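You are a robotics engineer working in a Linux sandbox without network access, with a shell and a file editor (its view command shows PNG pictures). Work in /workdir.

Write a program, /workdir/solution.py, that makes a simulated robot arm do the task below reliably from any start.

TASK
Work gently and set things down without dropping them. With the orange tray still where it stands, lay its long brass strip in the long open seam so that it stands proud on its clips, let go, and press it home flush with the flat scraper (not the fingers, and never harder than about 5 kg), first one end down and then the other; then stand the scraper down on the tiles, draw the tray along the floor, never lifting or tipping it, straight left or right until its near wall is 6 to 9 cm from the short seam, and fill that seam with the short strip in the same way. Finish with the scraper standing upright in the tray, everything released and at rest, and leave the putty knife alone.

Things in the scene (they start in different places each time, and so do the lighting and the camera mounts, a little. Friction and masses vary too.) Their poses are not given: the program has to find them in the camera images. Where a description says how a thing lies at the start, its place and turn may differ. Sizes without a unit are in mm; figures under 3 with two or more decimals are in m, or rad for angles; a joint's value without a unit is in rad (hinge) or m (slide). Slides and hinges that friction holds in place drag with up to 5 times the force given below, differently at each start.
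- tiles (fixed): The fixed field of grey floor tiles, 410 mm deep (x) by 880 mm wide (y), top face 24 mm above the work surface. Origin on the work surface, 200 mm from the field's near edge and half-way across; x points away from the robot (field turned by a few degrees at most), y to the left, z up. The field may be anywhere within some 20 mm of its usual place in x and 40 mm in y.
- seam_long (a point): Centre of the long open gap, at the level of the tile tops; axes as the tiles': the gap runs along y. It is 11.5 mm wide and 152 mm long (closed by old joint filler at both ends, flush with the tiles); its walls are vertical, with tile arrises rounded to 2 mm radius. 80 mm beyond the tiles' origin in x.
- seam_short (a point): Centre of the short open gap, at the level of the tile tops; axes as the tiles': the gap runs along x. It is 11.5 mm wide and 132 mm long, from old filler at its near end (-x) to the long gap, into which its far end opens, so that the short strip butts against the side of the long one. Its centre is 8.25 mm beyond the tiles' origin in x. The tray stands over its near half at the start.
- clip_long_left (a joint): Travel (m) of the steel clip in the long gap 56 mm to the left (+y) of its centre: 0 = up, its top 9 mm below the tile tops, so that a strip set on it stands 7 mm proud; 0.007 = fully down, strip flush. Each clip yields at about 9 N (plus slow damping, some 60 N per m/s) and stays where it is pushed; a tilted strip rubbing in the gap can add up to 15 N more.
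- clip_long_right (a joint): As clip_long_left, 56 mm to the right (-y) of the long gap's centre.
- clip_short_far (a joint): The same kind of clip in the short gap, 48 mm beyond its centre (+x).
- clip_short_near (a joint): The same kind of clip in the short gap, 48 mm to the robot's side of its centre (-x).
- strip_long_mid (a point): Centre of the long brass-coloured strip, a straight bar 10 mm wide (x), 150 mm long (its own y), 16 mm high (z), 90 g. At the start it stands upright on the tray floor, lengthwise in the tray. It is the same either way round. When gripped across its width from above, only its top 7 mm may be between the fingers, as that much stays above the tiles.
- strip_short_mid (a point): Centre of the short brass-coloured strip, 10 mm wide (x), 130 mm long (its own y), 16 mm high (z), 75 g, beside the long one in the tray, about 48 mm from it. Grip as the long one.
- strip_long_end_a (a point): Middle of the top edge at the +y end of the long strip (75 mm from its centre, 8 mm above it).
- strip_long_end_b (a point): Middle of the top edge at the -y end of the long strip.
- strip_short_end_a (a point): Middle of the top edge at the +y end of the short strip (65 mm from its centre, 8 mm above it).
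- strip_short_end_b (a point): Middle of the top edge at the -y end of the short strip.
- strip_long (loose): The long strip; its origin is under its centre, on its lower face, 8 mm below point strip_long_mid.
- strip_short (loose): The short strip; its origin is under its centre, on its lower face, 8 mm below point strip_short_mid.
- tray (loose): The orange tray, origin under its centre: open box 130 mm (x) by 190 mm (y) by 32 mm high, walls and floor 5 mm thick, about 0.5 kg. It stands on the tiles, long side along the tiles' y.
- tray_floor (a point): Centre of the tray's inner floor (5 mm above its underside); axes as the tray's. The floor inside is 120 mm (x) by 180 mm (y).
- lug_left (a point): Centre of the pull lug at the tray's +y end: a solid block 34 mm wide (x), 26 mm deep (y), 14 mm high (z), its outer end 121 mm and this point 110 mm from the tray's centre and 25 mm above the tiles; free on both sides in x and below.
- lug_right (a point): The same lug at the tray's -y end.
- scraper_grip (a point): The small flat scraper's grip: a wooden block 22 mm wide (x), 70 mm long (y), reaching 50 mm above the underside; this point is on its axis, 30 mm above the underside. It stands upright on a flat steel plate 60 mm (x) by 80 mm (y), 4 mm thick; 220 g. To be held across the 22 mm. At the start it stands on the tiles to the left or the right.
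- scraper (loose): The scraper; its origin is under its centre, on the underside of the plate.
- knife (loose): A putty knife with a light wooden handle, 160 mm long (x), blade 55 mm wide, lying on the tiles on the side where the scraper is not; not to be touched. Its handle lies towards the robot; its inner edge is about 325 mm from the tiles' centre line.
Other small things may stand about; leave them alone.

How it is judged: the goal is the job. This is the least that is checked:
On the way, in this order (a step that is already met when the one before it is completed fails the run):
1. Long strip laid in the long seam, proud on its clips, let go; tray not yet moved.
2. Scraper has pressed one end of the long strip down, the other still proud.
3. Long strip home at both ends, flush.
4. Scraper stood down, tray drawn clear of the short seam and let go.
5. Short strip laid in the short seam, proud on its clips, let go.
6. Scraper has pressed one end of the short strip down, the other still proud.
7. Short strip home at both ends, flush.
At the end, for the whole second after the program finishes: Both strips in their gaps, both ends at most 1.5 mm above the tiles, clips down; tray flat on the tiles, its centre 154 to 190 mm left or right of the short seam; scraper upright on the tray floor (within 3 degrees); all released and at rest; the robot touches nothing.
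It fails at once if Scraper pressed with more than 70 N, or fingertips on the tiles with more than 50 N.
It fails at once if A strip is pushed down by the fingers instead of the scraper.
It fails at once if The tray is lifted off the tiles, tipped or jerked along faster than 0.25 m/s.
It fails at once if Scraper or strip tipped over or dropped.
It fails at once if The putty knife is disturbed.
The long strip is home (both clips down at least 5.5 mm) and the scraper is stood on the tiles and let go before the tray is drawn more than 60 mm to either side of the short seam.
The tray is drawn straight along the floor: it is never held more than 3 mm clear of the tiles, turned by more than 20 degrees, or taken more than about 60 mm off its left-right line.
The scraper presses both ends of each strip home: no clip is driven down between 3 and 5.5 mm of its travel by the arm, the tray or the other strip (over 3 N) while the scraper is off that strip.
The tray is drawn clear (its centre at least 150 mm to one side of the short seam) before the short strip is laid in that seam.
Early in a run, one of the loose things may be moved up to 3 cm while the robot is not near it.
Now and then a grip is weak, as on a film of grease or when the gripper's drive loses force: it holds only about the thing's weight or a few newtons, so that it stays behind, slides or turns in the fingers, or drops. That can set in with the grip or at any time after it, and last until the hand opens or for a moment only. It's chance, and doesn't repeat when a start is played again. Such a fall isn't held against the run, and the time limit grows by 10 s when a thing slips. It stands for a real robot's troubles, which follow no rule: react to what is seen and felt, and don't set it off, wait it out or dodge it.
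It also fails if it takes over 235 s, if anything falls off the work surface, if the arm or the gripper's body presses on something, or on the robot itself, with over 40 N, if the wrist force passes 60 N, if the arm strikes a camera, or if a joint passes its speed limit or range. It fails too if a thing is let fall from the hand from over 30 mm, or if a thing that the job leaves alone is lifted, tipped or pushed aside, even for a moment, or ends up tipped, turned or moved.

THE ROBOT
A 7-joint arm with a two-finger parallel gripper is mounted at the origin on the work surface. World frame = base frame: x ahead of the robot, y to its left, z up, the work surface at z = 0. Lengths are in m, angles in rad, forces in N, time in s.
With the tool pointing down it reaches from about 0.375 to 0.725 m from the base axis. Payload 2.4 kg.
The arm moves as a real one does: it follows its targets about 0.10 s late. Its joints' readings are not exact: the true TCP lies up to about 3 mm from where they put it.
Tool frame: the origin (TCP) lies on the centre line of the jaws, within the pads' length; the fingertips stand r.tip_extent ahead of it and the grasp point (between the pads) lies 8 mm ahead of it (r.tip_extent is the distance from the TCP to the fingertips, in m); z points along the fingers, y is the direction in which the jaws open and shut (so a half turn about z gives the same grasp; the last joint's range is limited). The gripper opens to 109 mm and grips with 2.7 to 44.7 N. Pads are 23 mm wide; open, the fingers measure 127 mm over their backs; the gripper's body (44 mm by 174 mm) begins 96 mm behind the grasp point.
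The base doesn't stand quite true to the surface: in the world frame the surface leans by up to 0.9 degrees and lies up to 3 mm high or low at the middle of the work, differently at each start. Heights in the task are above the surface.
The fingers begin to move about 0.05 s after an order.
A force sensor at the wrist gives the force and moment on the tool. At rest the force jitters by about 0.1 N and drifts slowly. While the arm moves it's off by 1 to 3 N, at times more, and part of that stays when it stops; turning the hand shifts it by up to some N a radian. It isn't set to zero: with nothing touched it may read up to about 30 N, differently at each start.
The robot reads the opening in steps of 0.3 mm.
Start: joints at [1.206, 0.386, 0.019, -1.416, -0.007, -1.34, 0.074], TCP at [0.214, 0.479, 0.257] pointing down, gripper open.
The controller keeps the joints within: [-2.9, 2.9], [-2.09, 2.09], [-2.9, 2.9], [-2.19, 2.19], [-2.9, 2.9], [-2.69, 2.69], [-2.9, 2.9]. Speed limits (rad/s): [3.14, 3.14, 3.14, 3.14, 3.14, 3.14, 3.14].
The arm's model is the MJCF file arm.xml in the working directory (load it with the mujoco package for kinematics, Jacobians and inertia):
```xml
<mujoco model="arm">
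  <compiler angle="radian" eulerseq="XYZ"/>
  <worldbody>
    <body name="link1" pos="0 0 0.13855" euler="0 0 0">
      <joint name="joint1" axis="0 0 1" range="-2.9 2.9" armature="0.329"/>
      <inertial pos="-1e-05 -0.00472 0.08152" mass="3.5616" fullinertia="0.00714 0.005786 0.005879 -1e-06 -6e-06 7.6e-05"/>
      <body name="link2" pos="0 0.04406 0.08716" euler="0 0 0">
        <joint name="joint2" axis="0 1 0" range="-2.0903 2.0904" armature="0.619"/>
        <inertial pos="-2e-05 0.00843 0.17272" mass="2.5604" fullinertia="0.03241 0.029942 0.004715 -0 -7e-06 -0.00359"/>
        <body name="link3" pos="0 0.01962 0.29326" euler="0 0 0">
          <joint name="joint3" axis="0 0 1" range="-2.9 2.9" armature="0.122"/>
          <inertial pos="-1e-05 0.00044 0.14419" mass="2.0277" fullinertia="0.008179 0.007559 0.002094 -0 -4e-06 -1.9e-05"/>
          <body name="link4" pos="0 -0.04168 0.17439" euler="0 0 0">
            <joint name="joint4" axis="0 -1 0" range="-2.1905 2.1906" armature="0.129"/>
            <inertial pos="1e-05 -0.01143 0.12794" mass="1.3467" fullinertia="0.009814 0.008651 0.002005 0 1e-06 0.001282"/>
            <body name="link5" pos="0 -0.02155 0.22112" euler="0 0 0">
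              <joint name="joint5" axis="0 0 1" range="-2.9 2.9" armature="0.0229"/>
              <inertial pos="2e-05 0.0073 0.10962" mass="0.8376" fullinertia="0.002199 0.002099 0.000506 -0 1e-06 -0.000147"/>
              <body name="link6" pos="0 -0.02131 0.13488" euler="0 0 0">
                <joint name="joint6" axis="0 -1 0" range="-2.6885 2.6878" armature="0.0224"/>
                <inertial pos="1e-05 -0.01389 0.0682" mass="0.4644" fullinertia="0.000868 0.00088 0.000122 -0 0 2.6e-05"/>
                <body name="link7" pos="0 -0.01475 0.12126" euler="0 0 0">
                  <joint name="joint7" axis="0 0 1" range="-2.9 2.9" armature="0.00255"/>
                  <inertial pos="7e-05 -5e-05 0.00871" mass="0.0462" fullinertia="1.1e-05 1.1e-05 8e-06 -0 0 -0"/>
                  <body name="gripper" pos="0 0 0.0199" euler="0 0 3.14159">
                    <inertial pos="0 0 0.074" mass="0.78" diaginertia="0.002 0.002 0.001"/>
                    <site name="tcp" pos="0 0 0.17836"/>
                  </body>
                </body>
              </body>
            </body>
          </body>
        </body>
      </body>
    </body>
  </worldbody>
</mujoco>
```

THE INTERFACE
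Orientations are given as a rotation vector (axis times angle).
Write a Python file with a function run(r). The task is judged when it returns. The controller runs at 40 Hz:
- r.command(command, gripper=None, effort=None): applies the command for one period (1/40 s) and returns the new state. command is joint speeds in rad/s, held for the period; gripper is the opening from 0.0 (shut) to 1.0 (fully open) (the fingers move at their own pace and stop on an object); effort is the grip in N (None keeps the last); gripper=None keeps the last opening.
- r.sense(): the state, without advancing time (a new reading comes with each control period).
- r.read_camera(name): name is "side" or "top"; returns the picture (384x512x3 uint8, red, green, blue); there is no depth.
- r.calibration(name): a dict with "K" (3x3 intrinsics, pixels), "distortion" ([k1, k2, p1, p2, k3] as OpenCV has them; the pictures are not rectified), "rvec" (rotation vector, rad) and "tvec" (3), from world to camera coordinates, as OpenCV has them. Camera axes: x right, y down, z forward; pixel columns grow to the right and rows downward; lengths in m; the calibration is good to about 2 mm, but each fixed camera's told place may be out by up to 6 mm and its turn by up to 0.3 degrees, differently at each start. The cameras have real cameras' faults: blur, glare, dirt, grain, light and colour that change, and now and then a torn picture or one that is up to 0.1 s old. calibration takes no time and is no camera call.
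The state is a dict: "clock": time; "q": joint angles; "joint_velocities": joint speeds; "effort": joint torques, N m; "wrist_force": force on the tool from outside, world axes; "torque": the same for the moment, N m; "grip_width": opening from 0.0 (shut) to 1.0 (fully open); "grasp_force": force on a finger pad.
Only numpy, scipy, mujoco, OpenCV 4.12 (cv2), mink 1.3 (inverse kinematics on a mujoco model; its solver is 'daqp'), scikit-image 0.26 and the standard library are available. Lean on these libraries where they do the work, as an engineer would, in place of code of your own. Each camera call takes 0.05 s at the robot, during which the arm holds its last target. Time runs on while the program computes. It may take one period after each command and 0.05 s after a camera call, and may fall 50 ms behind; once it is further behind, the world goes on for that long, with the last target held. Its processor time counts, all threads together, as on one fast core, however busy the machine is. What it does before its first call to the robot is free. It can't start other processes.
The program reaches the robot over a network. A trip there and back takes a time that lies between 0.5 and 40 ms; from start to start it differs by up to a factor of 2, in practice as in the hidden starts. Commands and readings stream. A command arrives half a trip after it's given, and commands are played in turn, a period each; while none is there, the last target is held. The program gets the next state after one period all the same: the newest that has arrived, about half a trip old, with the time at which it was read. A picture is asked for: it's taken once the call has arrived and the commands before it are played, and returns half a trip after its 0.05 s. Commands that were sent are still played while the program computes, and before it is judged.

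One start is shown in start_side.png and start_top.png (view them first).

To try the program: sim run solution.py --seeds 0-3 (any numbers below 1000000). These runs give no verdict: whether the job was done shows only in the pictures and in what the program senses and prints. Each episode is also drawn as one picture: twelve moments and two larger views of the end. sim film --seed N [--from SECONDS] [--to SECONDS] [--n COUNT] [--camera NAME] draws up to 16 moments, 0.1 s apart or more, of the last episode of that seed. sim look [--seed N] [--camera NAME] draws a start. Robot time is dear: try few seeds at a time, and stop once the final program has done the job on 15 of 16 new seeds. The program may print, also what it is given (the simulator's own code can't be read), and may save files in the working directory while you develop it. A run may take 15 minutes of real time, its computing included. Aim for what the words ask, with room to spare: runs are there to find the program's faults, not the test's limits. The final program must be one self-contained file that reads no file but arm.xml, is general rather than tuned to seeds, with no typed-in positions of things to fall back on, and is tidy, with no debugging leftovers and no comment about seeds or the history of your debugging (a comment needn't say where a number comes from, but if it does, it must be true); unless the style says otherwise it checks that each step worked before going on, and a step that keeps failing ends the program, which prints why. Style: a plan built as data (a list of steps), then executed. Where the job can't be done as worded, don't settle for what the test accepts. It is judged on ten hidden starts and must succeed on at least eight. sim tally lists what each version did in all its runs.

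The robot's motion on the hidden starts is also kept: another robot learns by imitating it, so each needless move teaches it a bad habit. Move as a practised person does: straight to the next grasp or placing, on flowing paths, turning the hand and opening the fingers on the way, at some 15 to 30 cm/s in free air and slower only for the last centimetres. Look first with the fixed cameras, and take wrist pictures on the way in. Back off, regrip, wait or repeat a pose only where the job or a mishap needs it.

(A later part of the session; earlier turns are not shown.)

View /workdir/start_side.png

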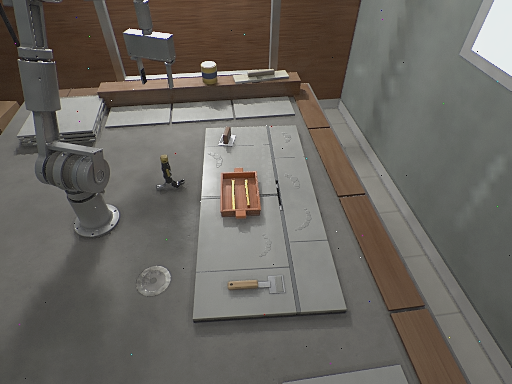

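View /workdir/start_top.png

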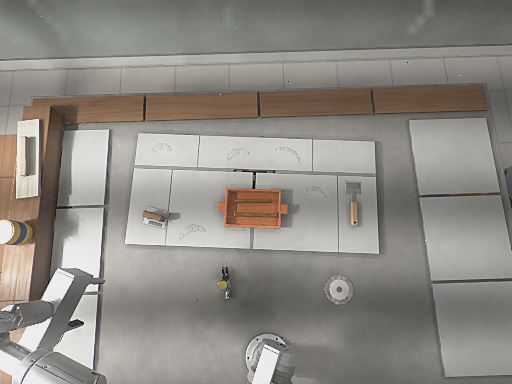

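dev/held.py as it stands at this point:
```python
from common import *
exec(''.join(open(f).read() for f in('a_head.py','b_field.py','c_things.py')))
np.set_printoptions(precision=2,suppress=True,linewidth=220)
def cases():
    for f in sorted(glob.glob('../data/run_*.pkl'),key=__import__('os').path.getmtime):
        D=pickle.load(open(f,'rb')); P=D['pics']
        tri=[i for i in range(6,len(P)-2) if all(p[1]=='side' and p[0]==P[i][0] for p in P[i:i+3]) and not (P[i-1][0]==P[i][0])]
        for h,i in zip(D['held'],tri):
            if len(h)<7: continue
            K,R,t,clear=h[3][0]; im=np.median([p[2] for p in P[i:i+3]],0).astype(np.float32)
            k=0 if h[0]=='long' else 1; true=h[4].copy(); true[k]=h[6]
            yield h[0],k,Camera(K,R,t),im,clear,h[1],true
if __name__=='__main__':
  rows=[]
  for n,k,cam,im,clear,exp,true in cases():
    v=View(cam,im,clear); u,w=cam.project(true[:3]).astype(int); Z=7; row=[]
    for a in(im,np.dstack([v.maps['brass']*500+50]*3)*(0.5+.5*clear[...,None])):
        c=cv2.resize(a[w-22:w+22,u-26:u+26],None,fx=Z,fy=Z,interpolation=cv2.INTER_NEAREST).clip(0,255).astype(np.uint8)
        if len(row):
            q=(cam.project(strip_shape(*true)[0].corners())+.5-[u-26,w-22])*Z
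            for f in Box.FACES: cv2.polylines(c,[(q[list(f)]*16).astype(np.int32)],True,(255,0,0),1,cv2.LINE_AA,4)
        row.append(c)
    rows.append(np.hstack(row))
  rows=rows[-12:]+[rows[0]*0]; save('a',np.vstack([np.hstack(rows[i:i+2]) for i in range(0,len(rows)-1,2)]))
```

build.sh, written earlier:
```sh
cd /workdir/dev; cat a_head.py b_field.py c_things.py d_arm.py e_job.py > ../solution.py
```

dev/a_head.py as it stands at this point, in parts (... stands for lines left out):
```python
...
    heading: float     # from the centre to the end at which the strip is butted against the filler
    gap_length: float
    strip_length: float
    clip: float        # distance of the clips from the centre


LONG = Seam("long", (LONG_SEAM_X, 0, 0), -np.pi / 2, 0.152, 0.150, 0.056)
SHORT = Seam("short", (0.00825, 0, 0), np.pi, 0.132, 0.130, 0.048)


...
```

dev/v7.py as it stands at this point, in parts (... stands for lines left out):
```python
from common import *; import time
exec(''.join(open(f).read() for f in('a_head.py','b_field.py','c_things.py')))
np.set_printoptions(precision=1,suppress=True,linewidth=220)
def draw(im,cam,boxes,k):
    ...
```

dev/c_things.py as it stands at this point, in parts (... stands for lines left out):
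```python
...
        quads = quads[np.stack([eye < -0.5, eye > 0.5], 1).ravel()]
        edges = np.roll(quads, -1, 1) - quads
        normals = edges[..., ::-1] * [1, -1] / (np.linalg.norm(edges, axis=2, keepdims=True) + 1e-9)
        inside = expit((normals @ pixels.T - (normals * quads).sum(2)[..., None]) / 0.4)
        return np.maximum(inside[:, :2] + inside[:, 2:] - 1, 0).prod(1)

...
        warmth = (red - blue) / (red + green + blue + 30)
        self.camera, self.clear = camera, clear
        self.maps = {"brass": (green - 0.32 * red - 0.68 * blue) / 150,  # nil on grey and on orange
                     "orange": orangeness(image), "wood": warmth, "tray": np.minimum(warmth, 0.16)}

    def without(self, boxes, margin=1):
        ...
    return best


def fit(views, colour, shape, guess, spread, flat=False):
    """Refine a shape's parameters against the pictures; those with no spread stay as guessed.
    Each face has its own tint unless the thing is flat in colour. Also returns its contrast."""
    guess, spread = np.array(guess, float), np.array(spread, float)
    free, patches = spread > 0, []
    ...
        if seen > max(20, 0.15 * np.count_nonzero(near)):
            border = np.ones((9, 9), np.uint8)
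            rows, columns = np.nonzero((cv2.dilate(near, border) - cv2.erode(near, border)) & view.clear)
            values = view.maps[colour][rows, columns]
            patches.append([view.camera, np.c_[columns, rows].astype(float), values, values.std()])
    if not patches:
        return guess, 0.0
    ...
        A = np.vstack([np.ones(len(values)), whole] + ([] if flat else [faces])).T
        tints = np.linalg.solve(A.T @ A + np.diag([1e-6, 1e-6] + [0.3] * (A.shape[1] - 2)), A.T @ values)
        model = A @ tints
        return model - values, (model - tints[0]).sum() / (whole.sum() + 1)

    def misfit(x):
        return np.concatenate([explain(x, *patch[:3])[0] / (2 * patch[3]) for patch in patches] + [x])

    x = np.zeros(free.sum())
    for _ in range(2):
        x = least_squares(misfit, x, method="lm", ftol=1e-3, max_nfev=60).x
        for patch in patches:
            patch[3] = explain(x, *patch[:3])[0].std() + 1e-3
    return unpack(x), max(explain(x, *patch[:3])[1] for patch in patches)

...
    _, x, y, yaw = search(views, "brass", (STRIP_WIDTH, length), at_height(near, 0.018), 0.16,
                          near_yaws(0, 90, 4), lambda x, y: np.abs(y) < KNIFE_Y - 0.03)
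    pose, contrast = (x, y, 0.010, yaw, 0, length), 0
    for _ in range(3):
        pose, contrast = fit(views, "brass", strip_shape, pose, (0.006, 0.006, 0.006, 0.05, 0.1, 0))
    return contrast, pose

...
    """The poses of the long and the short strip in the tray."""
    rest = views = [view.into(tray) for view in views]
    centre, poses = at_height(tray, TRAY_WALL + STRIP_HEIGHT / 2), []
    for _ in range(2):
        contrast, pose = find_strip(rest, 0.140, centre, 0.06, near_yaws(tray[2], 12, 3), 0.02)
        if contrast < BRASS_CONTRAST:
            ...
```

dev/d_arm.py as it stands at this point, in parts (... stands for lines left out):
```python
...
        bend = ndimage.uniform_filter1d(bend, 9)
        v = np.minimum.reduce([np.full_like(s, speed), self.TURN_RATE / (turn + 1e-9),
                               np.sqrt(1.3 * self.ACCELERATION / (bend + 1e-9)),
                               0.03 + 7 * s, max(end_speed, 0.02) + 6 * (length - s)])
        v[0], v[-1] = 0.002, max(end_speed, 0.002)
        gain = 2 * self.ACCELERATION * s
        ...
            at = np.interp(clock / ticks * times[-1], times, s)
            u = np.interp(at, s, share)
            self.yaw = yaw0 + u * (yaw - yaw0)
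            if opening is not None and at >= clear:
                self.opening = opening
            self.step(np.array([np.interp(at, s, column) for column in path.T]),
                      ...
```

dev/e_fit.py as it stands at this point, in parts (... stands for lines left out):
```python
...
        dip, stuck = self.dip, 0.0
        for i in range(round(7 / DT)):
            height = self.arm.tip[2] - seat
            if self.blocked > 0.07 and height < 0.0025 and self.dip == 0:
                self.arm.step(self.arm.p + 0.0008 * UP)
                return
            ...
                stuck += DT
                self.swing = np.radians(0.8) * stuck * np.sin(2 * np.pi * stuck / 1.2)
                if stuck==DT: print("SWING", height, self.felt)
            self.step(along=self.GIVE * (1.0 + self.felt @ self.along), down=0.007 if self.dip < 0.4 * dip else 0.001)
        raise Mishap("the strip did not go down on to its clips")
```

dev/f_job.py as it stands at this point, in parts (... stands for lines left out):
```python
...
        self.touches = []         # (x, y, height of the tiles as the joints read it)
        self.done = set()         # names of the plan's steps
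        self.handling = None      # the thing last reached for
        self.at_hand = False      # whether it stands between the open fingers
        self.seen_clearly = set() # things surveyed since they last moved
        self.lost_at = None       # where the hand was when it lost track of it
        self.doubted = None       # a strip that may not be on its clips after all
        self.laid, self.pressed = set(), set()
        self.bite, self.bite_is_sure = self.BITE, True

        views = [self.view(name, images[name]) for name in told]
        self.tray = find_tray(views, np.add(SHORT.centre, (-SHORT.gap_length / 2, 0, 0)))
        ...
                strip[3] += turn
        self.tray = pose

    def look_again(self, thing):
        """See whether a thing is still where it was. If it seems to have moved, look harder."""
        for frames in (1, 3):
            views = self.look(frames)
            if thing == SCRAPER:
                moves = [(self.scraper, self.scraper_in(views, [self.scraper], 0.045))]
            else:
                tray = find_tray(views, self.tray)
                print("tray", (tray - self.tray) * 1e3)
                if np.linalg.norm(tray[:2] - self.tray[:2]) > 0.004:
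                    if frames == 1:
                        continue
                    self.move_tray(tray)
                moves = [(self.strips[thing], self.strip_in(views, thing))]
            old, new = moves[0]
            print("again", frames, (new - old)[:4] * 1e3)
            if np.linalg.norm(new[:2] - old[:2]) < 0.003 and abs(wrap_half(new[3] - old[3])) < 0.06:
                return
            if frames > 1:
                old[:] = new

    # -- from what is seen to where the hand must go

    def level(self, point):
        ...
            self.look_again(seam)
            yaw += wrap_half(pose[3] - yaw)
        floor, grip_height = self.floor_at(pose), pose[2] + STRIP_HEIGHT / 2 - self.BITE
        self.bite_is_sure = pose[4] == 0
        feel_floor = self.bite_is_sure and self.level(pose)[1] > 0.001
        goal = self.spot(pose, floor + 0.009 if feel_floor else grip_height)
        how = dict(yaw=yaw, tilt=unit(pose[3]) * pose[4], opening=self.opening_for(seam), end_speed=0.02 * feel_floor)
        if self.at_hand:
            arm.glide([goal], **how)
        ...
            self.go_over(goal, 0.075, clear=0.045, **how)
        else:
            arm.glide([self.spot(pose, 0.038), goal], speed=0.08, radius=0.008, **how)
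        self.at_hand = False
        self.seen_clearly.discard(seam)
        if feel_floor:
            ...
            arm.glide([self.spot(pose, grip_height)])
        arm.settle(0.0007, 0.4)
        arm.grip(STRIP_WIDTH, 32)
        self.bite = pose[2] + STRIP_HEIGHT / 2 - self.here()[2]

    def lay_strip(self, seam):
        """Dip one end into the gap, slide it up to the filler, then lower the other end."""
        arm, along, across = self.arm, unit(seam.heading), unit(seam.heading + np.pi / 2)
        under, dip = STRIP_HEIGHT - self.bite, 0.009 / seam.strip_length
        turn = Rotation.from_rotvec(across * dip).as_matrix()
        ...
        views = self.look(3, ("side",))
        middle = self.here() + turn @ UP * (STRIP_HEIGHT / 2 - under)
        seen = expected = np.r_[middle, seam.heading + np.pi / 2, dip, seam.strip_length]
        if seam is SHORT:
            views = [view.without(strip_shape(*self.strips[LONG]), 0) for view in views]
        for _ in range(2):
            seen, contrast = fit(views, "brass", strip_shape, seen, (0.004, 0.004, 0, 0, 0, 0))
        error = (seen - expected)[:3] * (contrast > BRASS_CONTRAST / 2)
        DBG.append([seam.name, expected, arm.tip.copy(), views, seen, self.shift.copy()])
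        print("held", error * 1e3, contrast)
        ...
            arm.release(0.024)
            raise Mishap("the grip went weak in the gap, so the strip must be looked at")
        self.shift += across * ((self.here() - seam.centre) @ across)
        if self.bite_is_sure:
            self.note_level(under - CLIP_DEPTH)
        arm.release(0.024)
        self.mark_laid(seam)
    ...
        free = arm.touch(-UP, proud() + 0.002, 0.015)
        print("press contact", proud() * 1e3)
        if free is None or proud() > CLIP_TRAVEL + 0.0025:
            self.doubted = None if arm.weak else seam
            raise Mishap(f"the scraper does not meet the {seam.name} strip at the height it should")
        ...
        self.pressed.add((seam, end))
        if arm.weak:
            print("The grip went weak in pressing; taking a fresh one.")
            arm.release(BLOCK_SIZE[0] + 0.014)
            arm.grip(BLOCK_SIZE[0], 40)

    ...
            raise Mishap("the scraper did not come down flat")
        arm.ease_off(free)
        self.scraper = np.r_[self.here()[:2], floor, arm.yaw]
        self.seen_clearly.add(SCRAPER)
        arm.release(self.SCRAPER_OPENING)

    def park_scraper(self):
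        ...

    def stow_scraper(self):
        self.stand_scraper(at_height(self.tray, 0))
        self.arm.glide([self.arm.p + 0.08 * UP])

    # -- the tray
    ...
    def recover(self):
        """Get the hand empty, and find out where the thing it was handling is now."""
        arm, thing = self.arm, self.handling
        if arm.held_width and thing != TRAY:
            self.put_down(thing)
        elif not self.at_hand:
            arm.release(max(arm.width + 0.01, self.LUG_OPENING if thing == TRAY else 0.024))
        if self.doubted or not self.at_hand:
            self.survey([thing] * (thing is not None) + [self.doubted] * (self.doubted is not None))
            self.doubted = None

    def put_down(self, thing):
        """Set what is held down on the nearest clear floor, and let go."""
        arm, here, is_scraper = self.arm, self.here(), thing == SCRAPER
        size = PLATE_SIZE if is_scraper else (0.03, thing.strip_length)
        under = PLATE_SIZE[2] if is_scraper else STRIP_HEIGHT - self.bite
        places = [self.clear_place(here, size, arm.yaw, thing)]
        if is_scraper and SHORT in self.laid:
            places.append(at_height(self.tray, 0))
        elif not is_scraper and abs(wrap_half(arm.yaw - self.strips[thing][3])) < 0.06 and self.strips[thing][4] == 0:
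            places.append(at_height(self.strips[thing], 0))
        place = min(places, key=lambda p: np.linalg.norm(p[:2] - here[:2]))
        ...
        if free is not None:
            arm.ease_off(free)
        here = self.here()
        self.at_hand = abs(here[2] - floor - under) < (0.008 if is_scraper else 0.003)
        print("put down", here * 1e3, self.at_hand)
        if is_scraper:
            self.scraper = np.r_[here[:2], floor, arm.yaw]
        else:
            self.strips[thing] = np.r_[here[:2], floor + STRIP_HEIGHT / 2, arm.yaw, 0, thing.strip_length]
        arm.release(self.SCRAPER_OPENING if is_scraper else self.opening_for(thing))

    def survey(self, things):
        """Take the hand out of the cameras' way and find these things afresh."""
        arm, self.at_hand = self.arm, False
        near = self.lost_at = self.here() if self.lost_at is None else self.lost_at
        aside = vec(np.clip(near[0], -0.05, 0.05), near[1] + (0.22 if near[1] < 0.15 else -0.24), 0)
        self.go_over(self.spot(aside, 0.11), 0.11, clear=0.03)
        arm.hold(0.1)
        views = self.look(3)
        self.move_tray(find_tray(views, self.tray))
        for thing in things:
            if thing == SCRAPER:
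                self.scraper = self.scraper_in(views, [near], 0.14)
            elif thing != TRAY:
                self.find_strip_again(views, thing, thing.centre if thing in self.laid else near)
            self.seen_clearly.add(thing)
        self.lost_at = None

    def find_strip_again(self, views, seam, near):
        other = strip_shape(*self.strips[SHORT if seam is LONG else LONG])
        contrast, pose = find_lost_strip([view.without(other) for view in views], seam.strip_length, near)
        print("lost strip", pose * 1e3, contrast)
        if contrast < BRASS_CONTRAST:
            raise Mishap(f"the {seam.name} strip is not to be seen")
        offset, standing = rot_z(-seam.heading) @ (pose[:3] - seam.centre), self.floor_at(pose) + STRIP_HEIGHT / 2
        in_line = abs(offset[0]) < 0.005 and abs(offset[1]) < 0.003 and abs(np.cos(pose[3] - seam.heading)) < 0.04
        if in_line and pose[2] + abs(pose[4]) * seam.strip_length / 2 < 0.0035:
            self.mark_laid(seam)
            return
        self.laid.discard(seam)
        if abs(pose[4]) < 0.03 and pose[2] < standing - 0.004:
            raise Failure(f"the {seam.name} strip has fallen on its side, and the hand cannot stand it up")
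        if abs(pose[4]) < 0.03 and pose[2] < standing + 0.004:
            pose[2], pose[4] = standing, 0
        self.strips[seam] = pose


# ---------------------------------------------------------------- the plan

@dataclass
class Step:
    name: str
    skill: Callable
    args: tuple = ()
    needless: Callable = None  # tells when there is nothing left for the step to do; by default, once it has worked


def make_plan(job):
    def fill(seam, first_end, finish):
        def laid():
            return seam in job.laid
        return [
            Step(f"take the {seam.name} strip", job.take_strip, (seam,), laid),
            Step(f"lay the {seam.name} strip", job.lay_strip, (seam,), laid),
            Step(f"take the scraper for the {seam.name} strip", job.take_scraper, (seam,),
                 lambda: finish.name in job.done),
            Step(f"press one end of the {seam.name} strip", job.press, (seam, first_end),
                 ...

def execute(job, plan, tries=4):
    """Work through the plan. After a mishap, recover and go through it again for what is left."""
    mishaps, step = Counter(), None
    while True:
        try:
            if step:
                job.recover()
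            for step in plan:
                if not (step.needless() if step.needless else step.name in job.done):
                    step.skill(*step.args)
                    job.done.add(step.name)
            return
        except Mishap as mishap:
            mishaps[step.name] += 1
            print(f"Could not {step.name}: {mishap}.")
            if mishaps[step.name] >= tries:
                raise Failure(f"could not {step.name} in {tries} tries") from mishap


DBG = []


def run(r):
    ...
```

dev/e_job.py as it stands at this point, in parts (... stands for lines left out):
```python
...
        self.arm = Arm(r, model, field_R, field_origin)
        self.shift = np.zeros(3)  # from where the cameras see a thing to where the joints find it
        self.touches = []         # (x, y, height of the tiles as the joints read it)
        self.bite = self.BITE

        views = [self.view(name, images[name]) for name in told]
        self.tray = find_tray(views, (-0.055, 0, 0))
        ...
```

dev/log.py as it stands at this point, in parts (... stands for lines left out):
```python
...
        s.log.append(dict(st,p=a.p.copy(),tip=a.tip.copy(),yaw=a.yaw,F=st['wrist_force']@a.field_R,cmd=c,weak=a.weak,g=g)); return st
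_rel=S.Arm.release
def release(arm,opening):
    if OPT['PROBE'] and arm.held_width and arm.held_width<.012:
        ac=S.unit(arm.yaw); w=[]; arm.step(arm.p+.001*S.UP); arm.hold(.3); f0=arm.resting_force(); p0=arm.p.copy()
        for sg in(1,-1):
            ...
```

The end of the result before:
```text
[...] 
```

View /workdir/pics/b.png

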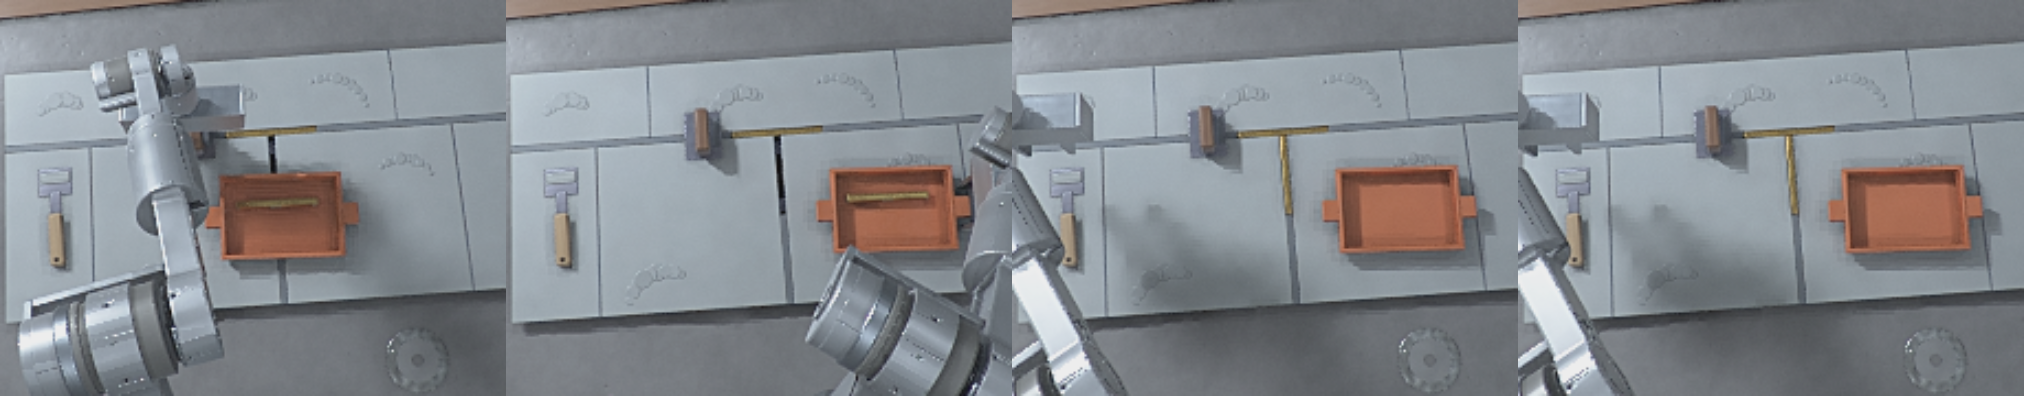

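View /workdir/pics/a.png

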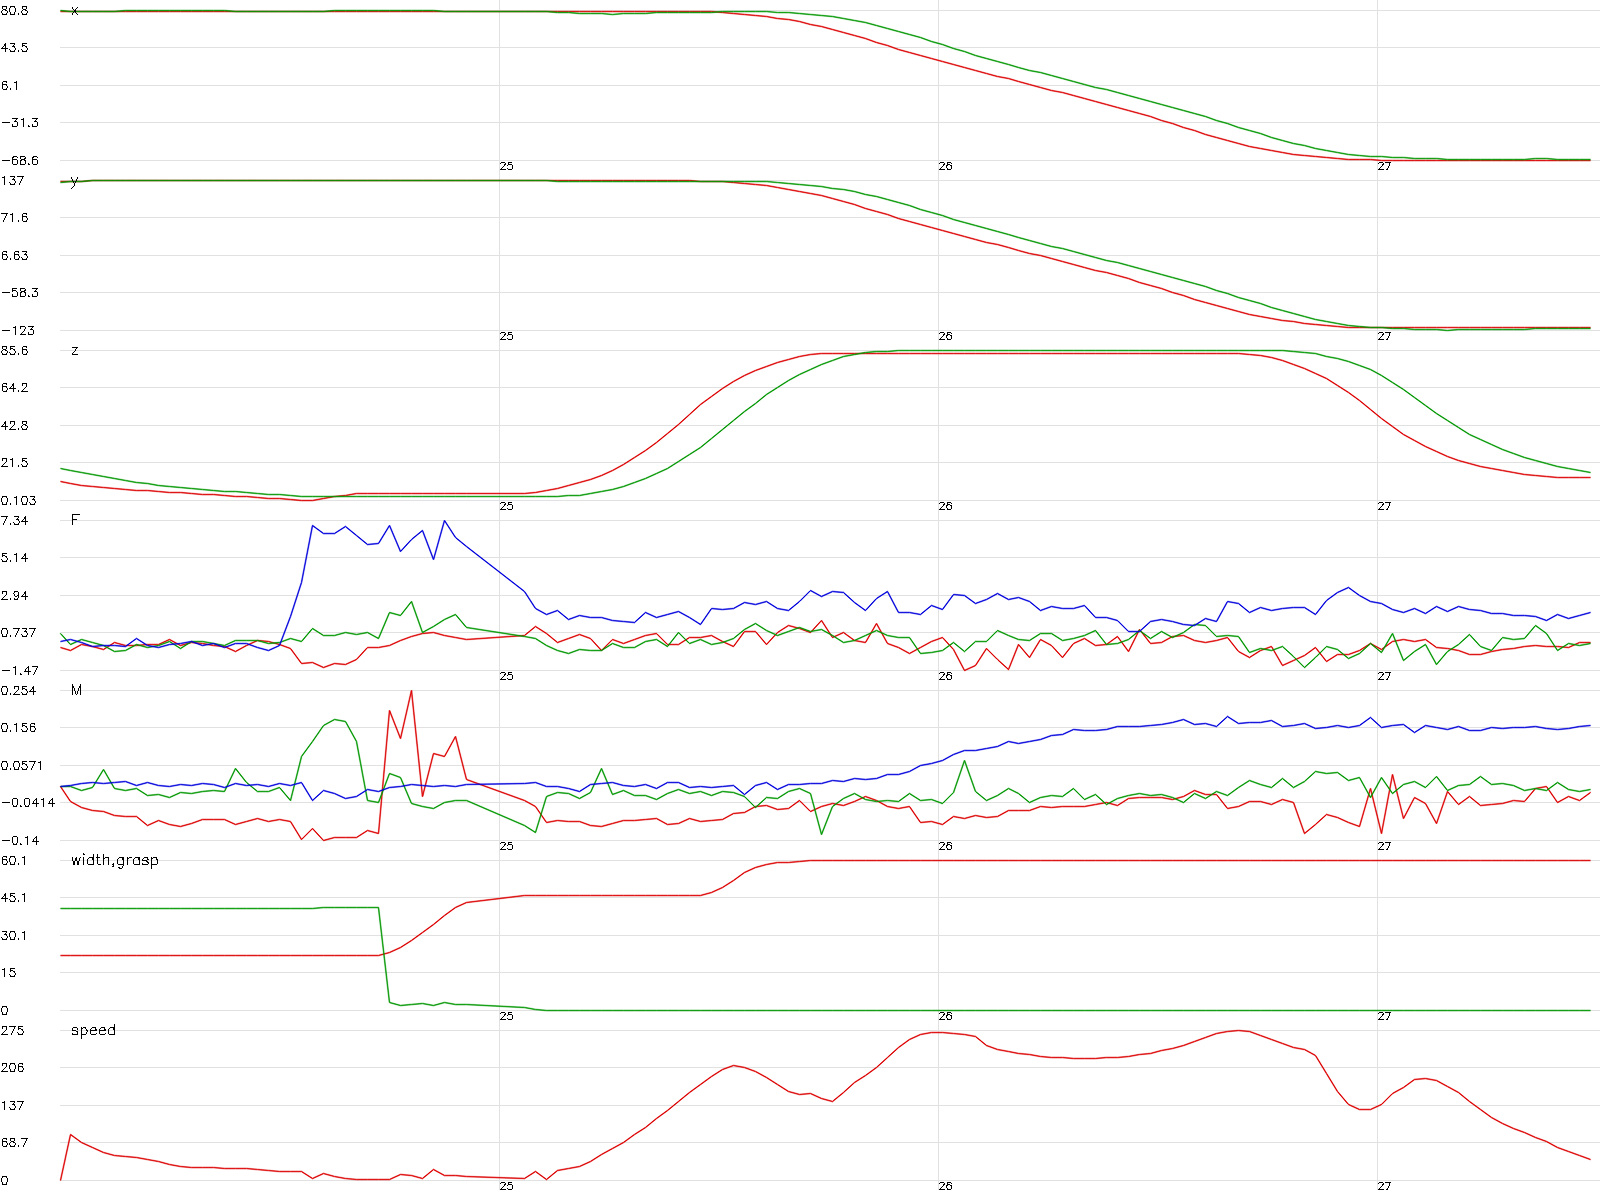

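```bash
cd /workdir/dev; python - <<'E'
def sub(s,a,b):
    assert a in s,a
    return s.replace(a,b)
s=open('a_head.py').read()
s=sub(s,"    clip: float        # distance of the clips from the centre\n","    clip: float        # distance of the clips from the centre\n    glint: tuple       # how far off the side camera sees the strip above it, as found by touch\n")
s=sub(s,"0.150, 0.056)","0.150, 0.056, (-0.0008, 0, 0))");s=sub(s,"0.130, 0.048)","0.130, 0.048, (0, 0.0011, 0))")
open('a_head.py','w').write(s)

s=open('c_things.py').read()
s=sub(s,"[..., None]) / 0.4)","[..., None]) / 0.3)")
s=sub(s,'''"wood": warmth, "tray"''','''"yellow": (red - blue) / 150, "wood": warmth,
                     "tray"''')
s=sub(s,"def fit(views, colour,","def fit(views, colours,")
s=sub(s,"Also returns its contrast.","Also returns its contrast in the\n    first of the colours.")
s=sub(s,'''            values = view.maps[colour][rows, columns]
            patches.append([view.camera, np.c_[columns, rows].astype(float), values, values.std()])''','''            values = np.column_stack([view.maps[colour][rows, columns] for colour in colours.split()])
            patches.append([view.camera, np.c_[columns, rows].astype(float), values, values.std(0) + 1e-3])''')
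s=sub(s,"(model - tints[0]).sum() /","(model - tints[0])[:, 0].sum() /")
s=sub(s,"[explain(x, *patch[:3])[0] / (2 * patch[3]) for","[(explain(x, *patch[:3])[0] / (2 * patch[3])).ravel() for")
s=sub(s,"[0].std() + 1e-3","[0].std(0) + 1e-3")
s=sub(s,'''    for _ in range(3):
        pose, contrast = fit(views, "brass", strip_shape, pose, (0.006, 0.006, 0.006, 0.05, 0.1, 0))''','''    for _ in range(2):
        pose, contrast = fit(views, "brass", strip_shape, pose, (0.006, 0.006, 0.006, 0.05, 0.05, 0))''')
open('c_things.py','w').write(s)

s=open('d_arm.py').read()
s=sub(s,"max(end_speed, 0.02) + 6 * (length - s)","max(end_speed, 0.025) + 3.5 * (length - s)")
s=sub(s,"if opening is not None and at >= clear:","if opening is not None and at >= (min(clear, 0.008) if opening > self.width else clear):")
open('d_arm.py','w').write(s)

s=open('e_fit.py').read()
s=sub(s,"if self.blocked > 0.07 and height < 0.0025 and self.dip == 0:","if (self.blocked > 0.07 or self.blocked and self.felt[2] > 2.5) and height < 0.002 and self.dip == 0:")
s=sub(s,"            self.step(along=self.GIVE * (1.0 + self.felt @ self.along), down=0.007 if self.dip < 0.4 * dip else 0.001)","            down = 0.001 if self.dip > 0.4 * dip else 0.009 if height > 0.0025 else 0.004\n            self.step(along=self.GIVE * (1.0 + self.felt @ self.along), down=down)")
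open('e_fit.py','w').write(s)

s=open('f_job.py').read()
s=sub(s,"        self.bite, self.bite_is_sure = self.BITE, True\n","        self.bite = self.BITE\n")
s=sub(s,'''        self.doubted = None ''','''        self.askew = set()        # strips that do not stand level
        self.doubted = None ''')
a=s.index('    def look_again'); b=s.index('    # -- from what is seen')
s=s[:a]+'''    def look_again(self, thing):
        """See whether a thing is still where it was. If it seems to have moved, look harder."""
        for frames in (1, 3):
            views = self.look(frames)
            if thing == SCRAPER:
                old, new = self.scraper, self.scraper_in(views, [self.scraper], 0.045)
            else:
                tray = find_tray(views, self.tray)
                print("tray", (tray - self.tray) * 1e3)
                if np.linalg.norm(tray[:2] - self.tray[:2]) > 0.004:
                    if frames == 1:
                        continue
                    self.move_tray(tray)
                old, new = self.strips[thing], self.strip_in(views, thing)
            across, along, _ = rot_z(-old[3]) @ (new - old)[:3]
            print("again", frames, (new - old)[:4] * 1e3)
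            if abs(across) < 0.004 and abs(along) < 0.007 and abs(wrap_half(new[3] - old[3])) < 0.1:
                return
        old[:] = new

'''+s[b:]
s=sub(s,'''        self.bite_is_sure = pose[4] == 0
        feel_floor = self.bite_is_sure and self.level(pose)[1] > 0.001
''','''        feel_floor = seam not in self.askew and self.level(pose)[1] > 0.001
''')
s=sub(s,"tilt=unit(pose[3]) * pose[4], ","")
s=sub(s,'''        self.bite = pose[2] + STRIP_HEIGHT / 2 - self.here()[2]
''','''        self.bite = pose[2] + STRIP_HEIGHT / 2 - self.here()[2]
        if seam in self.askew:
            arm.glide([arm.p + 0.03 * UP], speed=0.08)
            raise Mishap("it lay askew and has to be stood on the tiles first")
''')
s=sub(s,'''        if seam is SHORT:
            views = [view.without(strip_shape(*self.strips[LONG]), 0) for view in views]
''','''        others = tray_shape(*self.tray) + strip_shape(*self.strips[SHORT if seam is LONG else LONG])
        views = [view.without(others) for view in views]
''')
s=sub(s,'fit(views, "brass", strip_shape, seen,','fit(views, "brass yellow wood", strip_shape, seen,')
s=sub(s,"error = (seen - expected)[:3] * (contrast","error = ((seen - expected)[:3] - seam.glint) * (contrast")
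s=sub(s,'''        if self.bite_is_sure:
            self.note_level(under - CLIP_DEPTH)''','''        self.note_level(under - CLIP_DEPTH)''')
s=sub(s,'''        self.at_hand = False
        free = arm.touch(-UP, self.here()[2] - plate''','''        self.at_hand, arm.opening = False, BLOCK_SIZE[0] + 0.010
        free = arm.touch(-UP, self.here()[2] - plate''')
s=sub(s,'''        self.seen_clearly.add(SCRAPER)
        arm.release(self.SCRAPER_OPENING)''','''        self.seen_clearly.add(SCRAPER)
        arm.release(BLOCK_SIZE[0] + 0.006)  # no wider while the fingertips can drag the plate''')
s=sub(s,"self.arm.glide([self.arm.p + 0.08 * UP])","self.arm.glide([self.arm.p + 0.08 * UP], opening=self.SCRAPER_OPENING, clear=0.01)")
s=sub(s,"arm.release(BLOCK_SIZE[0] + 0.014)","arm.release(BLOCK_SIZE[0] + 0.006)")
s=sub(s,"arm.release(self.SCRAPER_OPENING if is_scraper else","arm.release(BLOCK_SIZE[0] + 0.008 if is_scraper else")
s=sub(s," < 0.06 and self.strips[thing][4] == 0:"," < 0.06 and thing not in self.askew:")
s=sub(s,'''        self.at_hand = abs(here[2] - floor - under) < (0.008 if is_scraper else 0.003)
''','''        self.at_hand = abs(here[2] - floor - under) < (0.008 if is_scraper else 0.003) and thing not in self.askew
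''')
a=s.index('        if arm.held_width and thing != TRAY'); b=s.index('    def put_down')
s=s[:a]+'''        if arm.held_width and thing != TRAY:
            self.put_down(thing)
        elif thing in self.strips and arm.width < 0.006 and self.left_behind(thing):
            arm.release(self.opening_for(thing))
            self.at_hand = True
        elif not self.at_hand:
            arm.release(max(arm.width + 0.004, self.LUG_OPENING if thing == TRAY else 0.024))
        if self.doubted or not self.at_hand:
            self.survey({thing, self.doubted} - {None})
            self.doubted = None

    def left_behind(self, seam):
        """Whether the strip can only have slipped back to where it was taken from."""
        rise = self.here() - self.strips[seam][:3]
        return seam not in self.askew and np.linalg.norm(rise[:2]) < 0.008 and 0.008 < rise[2] < 0.03

'''+s[b:]
a=s.index('    def survey'); b=s.index('# ---------------------------------------------------------------- the plan')
s=s[:a]+'''    def survey(self, things):
        """Take the hand out of the cameras' way and find these things afresh."""
        arm, self.at_hand = self.arm, False
        near = self.lost_at = self.here() if self.lost_at is None else self.lost_at
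        aside = vec(np.clip(near[0], -0.05, 0.05), near[1] + (0.22 if near[1] < 0.1 else -0.24), 0)
        self.go_over(self.spot(aside, 0.11), 0.11, clear=0.03, radius=0.05, opening=arm.width + 0.012)
        arm.hold(0.1)
        views = self.look(3)
        self.move_tray(find_tray(views, self.tray))
        if SCRAPER in things:
            self.scraper = self.scraper_in(views, [near], 0.14)
            self.seen_clearly.add(SCRAPER)
        for seam in things & set(self.strips):
            self.find_strip_again(views, seam, seam.centre if seam in self.laid else near)
        self.lost_at = None

    def find_strip_again(self, views, seam, near):
        """The cameras tell where the strip is; the height of its top, felt with shut fingers, how it lies."""
        arm, other = self.arm, strip_shape(*self.strips[SHORT if seam is LONG else LONG])
        views = [view.without(other) for view in views]
        contrast, pose = find_lost_strip(views, seam.strip_length, near)
        print("lost strip", pose * 1e3, contrast)
        if contrast < BRASS_CONTRAST:
            raise Mishap(f"the {seam.name} strip is not to be seen")
        self.go_over(self.spot(pose, pose[2] + 0.02), 0.08, yaw=arm.best_yaw((pose[3], pose)), opening=0.0,
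                     end_speed=0.01, clear=0.02)
        free = arm.touch(-UP, pose[2] + 0.02, 0.01, 1.2)
        top, floor = self.here()[2], self.floor_at(pose)
        print("top", top * 1e3)
        if free is None:
            raise Mishap(f"the {seam.name} strip is not where it was seen")
        arm.ease_off(free)
        arm.glide([arm.p + 0.005 * UP])
        pose[2] = top - STRIP_HEIGHT / 2
        pose = fit(views, "brass", strip_shape, pose, (0.004, 0.004, 0, 0.03, 0.05, 0))[0]
        offset = rot_z(-seam.heading) @ (pose[:3] - seam.centre)
        over_gap = abs(offset[1]) < 0.004 and abs(np.cos(pose[3] - seam.heading)) < 0.05
        if over_gap and abs(offset[0]) < 0.008 and top < CLIP_TRAVEL + 0.002:
            self.mark_laid(seam)
            return
        if not over_gap and abs(top - floor - STRIP_WIDTH) < 0.002:
            raise Failure(f"the {seam.name} strip has fallen on its side, and this hand cannot stand it up")
        self.laid.discard(seam)
        self.pressed -= {(seam, 1), (seam, -1)}
        self.askew.add(seam)
        if abs(top - floor - STRIP_HEIGHT) < 0.001 + 2.5 * self.level(pose)[1]:
            self.askew.discard(seam)
            self.note_top(top, floor)
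            pose[2], pose[4] = floor + STRIP_HEIGHT / 2, 0
        self.strips[seam], self.at_hand = pose, True
        arm.release(self.opening_for(seam))


'''.replace("            self.note_top(top, floor)\n","")+s[b:]
s=sub(s,'''    mishaps, step = Counter(), None
    while True:
        try:
            if step:
                job.recover()
            for step in plan:
                if not (step.needless() if step.needless else step.name in job.done):
                    step.skill(*step.args)
                    job.done.add(step.name)
            return
''','''    mishaps, steps = Counter(), plan
    while True:
        try:
            for step in steps:
                if not (step.needless() if step.needless else step.name in job.done):
                    step.skill(*step.args)
                    job.done.add(step.name)
            return
''')
s=sub(s,'''from mishap
''','''from mishap
            if not step.name.startswith("recover"):
                name = f"recover from trying to {step.name}"
                steps = [Step(name, job.recover, (), lambda: False), *plan]
''').replace("tries=4","tries=5")
open('f_job.py','w').write(s)
s=open('log.py').read().replace("if OPT['PROBE'] and arm.held_width and","if OPT['PROBE'] and sys._getframe(1).f_code.co_name=='lay_strip' and not arm.weak and arm.held_width and")
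open('log.py','w').write(s)
E
cat > v10.py <<'E'
from held import *
out={0:[],1:[]}
for n,k,cam,im,clear,exp,true in cases():
    if abs(true[k]-exp[k])>.012: continue
    seen=exp
    for i in range(2): seen,c=fit([View(cam,im,clear)],'brass yellow wood',strip_shape,seen,(.004,.004,0,0,0,0))
    out[k].append((seen-true)[k]*1e3)
for k in out: print(np.array(out[k]),np.mean(out[k]),np.std(out[k]))
E
python v10.py; OMP_NUM_THREADS=1 python v7.py | cut -c1-120 | grep -v '^   '; echo '{"PROBE":false}' > opt.json; sh build.sh; cd ..; sim run dev/log.py --seeds 7,9-11 | grep -v -e level -e 'drawn, pic'
```

```text
[-0.69 -0.82 -0.26 -0.78 -1.41 -1.16 -0.18 -1.35] -0.8329015644216905 0.42949280514577326
[1.52 1.52 0.79 0.69 1.12] 1.1290378637861886 0.34985730021343187
[107.5 181.1 241.6 304.9] [-53.4  16.6  18. ] [-76.3   5.4 -13.8 150. ] [-30.7  23.1  -2.4 130. ] [   57.1  -245.1     0
[111.1 166.1 220.5 284.7] [-59.4  -2.3  -4.4] [-35.1  -9.3  -5.8 150. ] [-84.4   4.1 -11.8 130. ] [   57.7   336.1     0
[102.6 155.1 218.6 278.1] [-63.5  -4.6 -40.5] [-88.    7.8 -53.  150. ] [-42.4   1.4 -17.5 130. ] [ -37.7 -283.1    0.  
[100.2 163.7 225.3 279.5] [-55.5   9.3 -35.7] [-81.2  15.2 -58.4 150. ] [-34.2  11.3 -35.9 130. ] [   3.  -264.8    0.  
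[100.9 161.3 208.8 273.5] [-61.9  -2.3 -27.7] [-87.7   1.6 -31.2 150. ] [-37.9  -6.4  -8.9 130. ] [   69.4   259.      0
[103.  147.3 203.7 270.1] [-55.9  -4.5 -27.3] [-30.8  -2.7 -31.2 150. ] [-81.1   4.7 -36.9 130. ] [  37.   347.2    0.  
[105.2 155.8 223.1 282.3] [-51.3   6.7 -14.3] [-80.1  17.1   6.9 150. ] [-28.4   1.3  12.1 130. ] [ -81.1 -263.3    0.  
[ 99.5 163.7 229.9 288.4] [-59.1  14.8  26.2] [-34.8  16.4  12.6 150. ] [-86.   14.1  29.1 130. ] [ -86.2 -265.9    0.  
[101.5 145.3 202.9 267. ] [-52.7  -3.1  -9.4] [-80.2 -10.3 -25.6 150. ] [-32.5  -3.3 -19.1 130. ] [-125.2 -386.7    0.  
[104.5 169.7 230.1 295.7] [-54.4  17.8  34.4] [-82.1  24.1   3.1 150. ] [-33.8  16.9  47.  130. ] [-93.6 250.1   0.  482
[104.1 176.9 226.9 286.9] [-61.6  17.5 -30.8] [-35.6  19.6 -33.1 150. ] [-85.3  13.9 -15.9 130. ] [-130.4  277.4    0.  
[104.1 143.5 196.1 258.7] [-57.2 -14.   27. ] [-34.7  -7.2  15.9 150. ] [-81.9  -7.7  51.4 130. ] [ -70.  -272.     0.  
seed 7: stopped at 0.00 s: the program stopped with an error, or used up its computing time (0.0 s)
  peaks (forces smoothed over 0.04 s; joint_speed as a share of its limit): {'wrist_N': 0.0, 'joint_speed': 0.0}
  printed:
    Traceback (most recent call last):
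      File "/workdir/dev/log.py", line 5, in <module>
        exec(compile(open('/workdir/solution.py').read(),'solution.py','exec'),S.__dict__)
             ~~~~~~~^^^^^^^^^^^^^^^^^^^^^^^^^^^^^^^^^^^^^^^^^^^^^^^^^^^^^^^^^^
      File "solution.py", line 1063
        raise Mishap(f"the scraper does not meet the {seam.name} strip at the height it should")
    IndentationError: unexpected indent
seed 9: stopped at 0.00 s: the program stopped with an error, or used up its computing time (0.0 s)
  peaks (forces smoothed over 0.04 s; joint_speed as a share of its limit): {'wrist_N': 0.0, 'joint_speed': 0.0}
  printed:
    Traceback (most recent call last):
      File "/workdir/dev/log.py", line 5, in <module>
        exec(compile(open('/workdir/solution.py').read(),'solution.py','exec'),S.__dict__)
             ~~~~~~~^^^^^^^^^^^^^^^^^^^^^^^^^^^^^^^^^^^^^^^^^^^^^^^^^^^^^^^^^^
      File "solution.py", line 1063
        raise Mishap(f"the scraper does not meet the {seam.name} strip at the height it should")
    IndentationError: unexpected indent
seed 10: stopped at 0.00 s: the program stopped with an error, or used up its computing time (0.0 s)
  peaks (forces smoothed over 0.04 s; joint_speed as a share of its limit): {'wrist_N': 0.0, 'joint_speed': 0.0}
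  printed:
    Traceback (most recent call last):
      File "/workdir/dev/log.py", line 5, in <module>
        exec(compile(open('/workdir/solution.py').read(),'solution.py','exec'),S.__dict__)
             ~~~~~~~^^^^^^^^^^^^^^^^^^^^^^^^^^^^^^^^^^^^^^^^^^^^^^^^^^^^^^^^^^
      File "solution.py", line 1063
        raise Mishap(f"the scraper does not meet the {seam.name} strip at the height it should")
    IndentationError: unexpected indent
seed 11: stopped at 0.00 s: the program stopped with an error, or used up its computing time (0.0 s)
  peaks (forces smoothed over 0.04 s; joint_speed as a share of its limit): {'wrist_N': 0.0, 'joint_speed': 0.0}
  printed:
    Traceback (most recent call last):
      File "/workdir/dev/log.py", line 5, in <module>
        exec(compile(open('/workdir/solution.py').read(),'solution.py','exec'),S.__dict__)
             ~~~~~~~^^^^^^^^^^^^^^^^^^^^^^^^^^^^^^^^^^^^^^^^^^^^^^^^^^^^^^^^^^
      File "solution.py", line 1063
        raise Mishap(f"the scraper does not meet the {seam.name} strip at the height it should")
    IndentationError: unexpected indent
4 run
```

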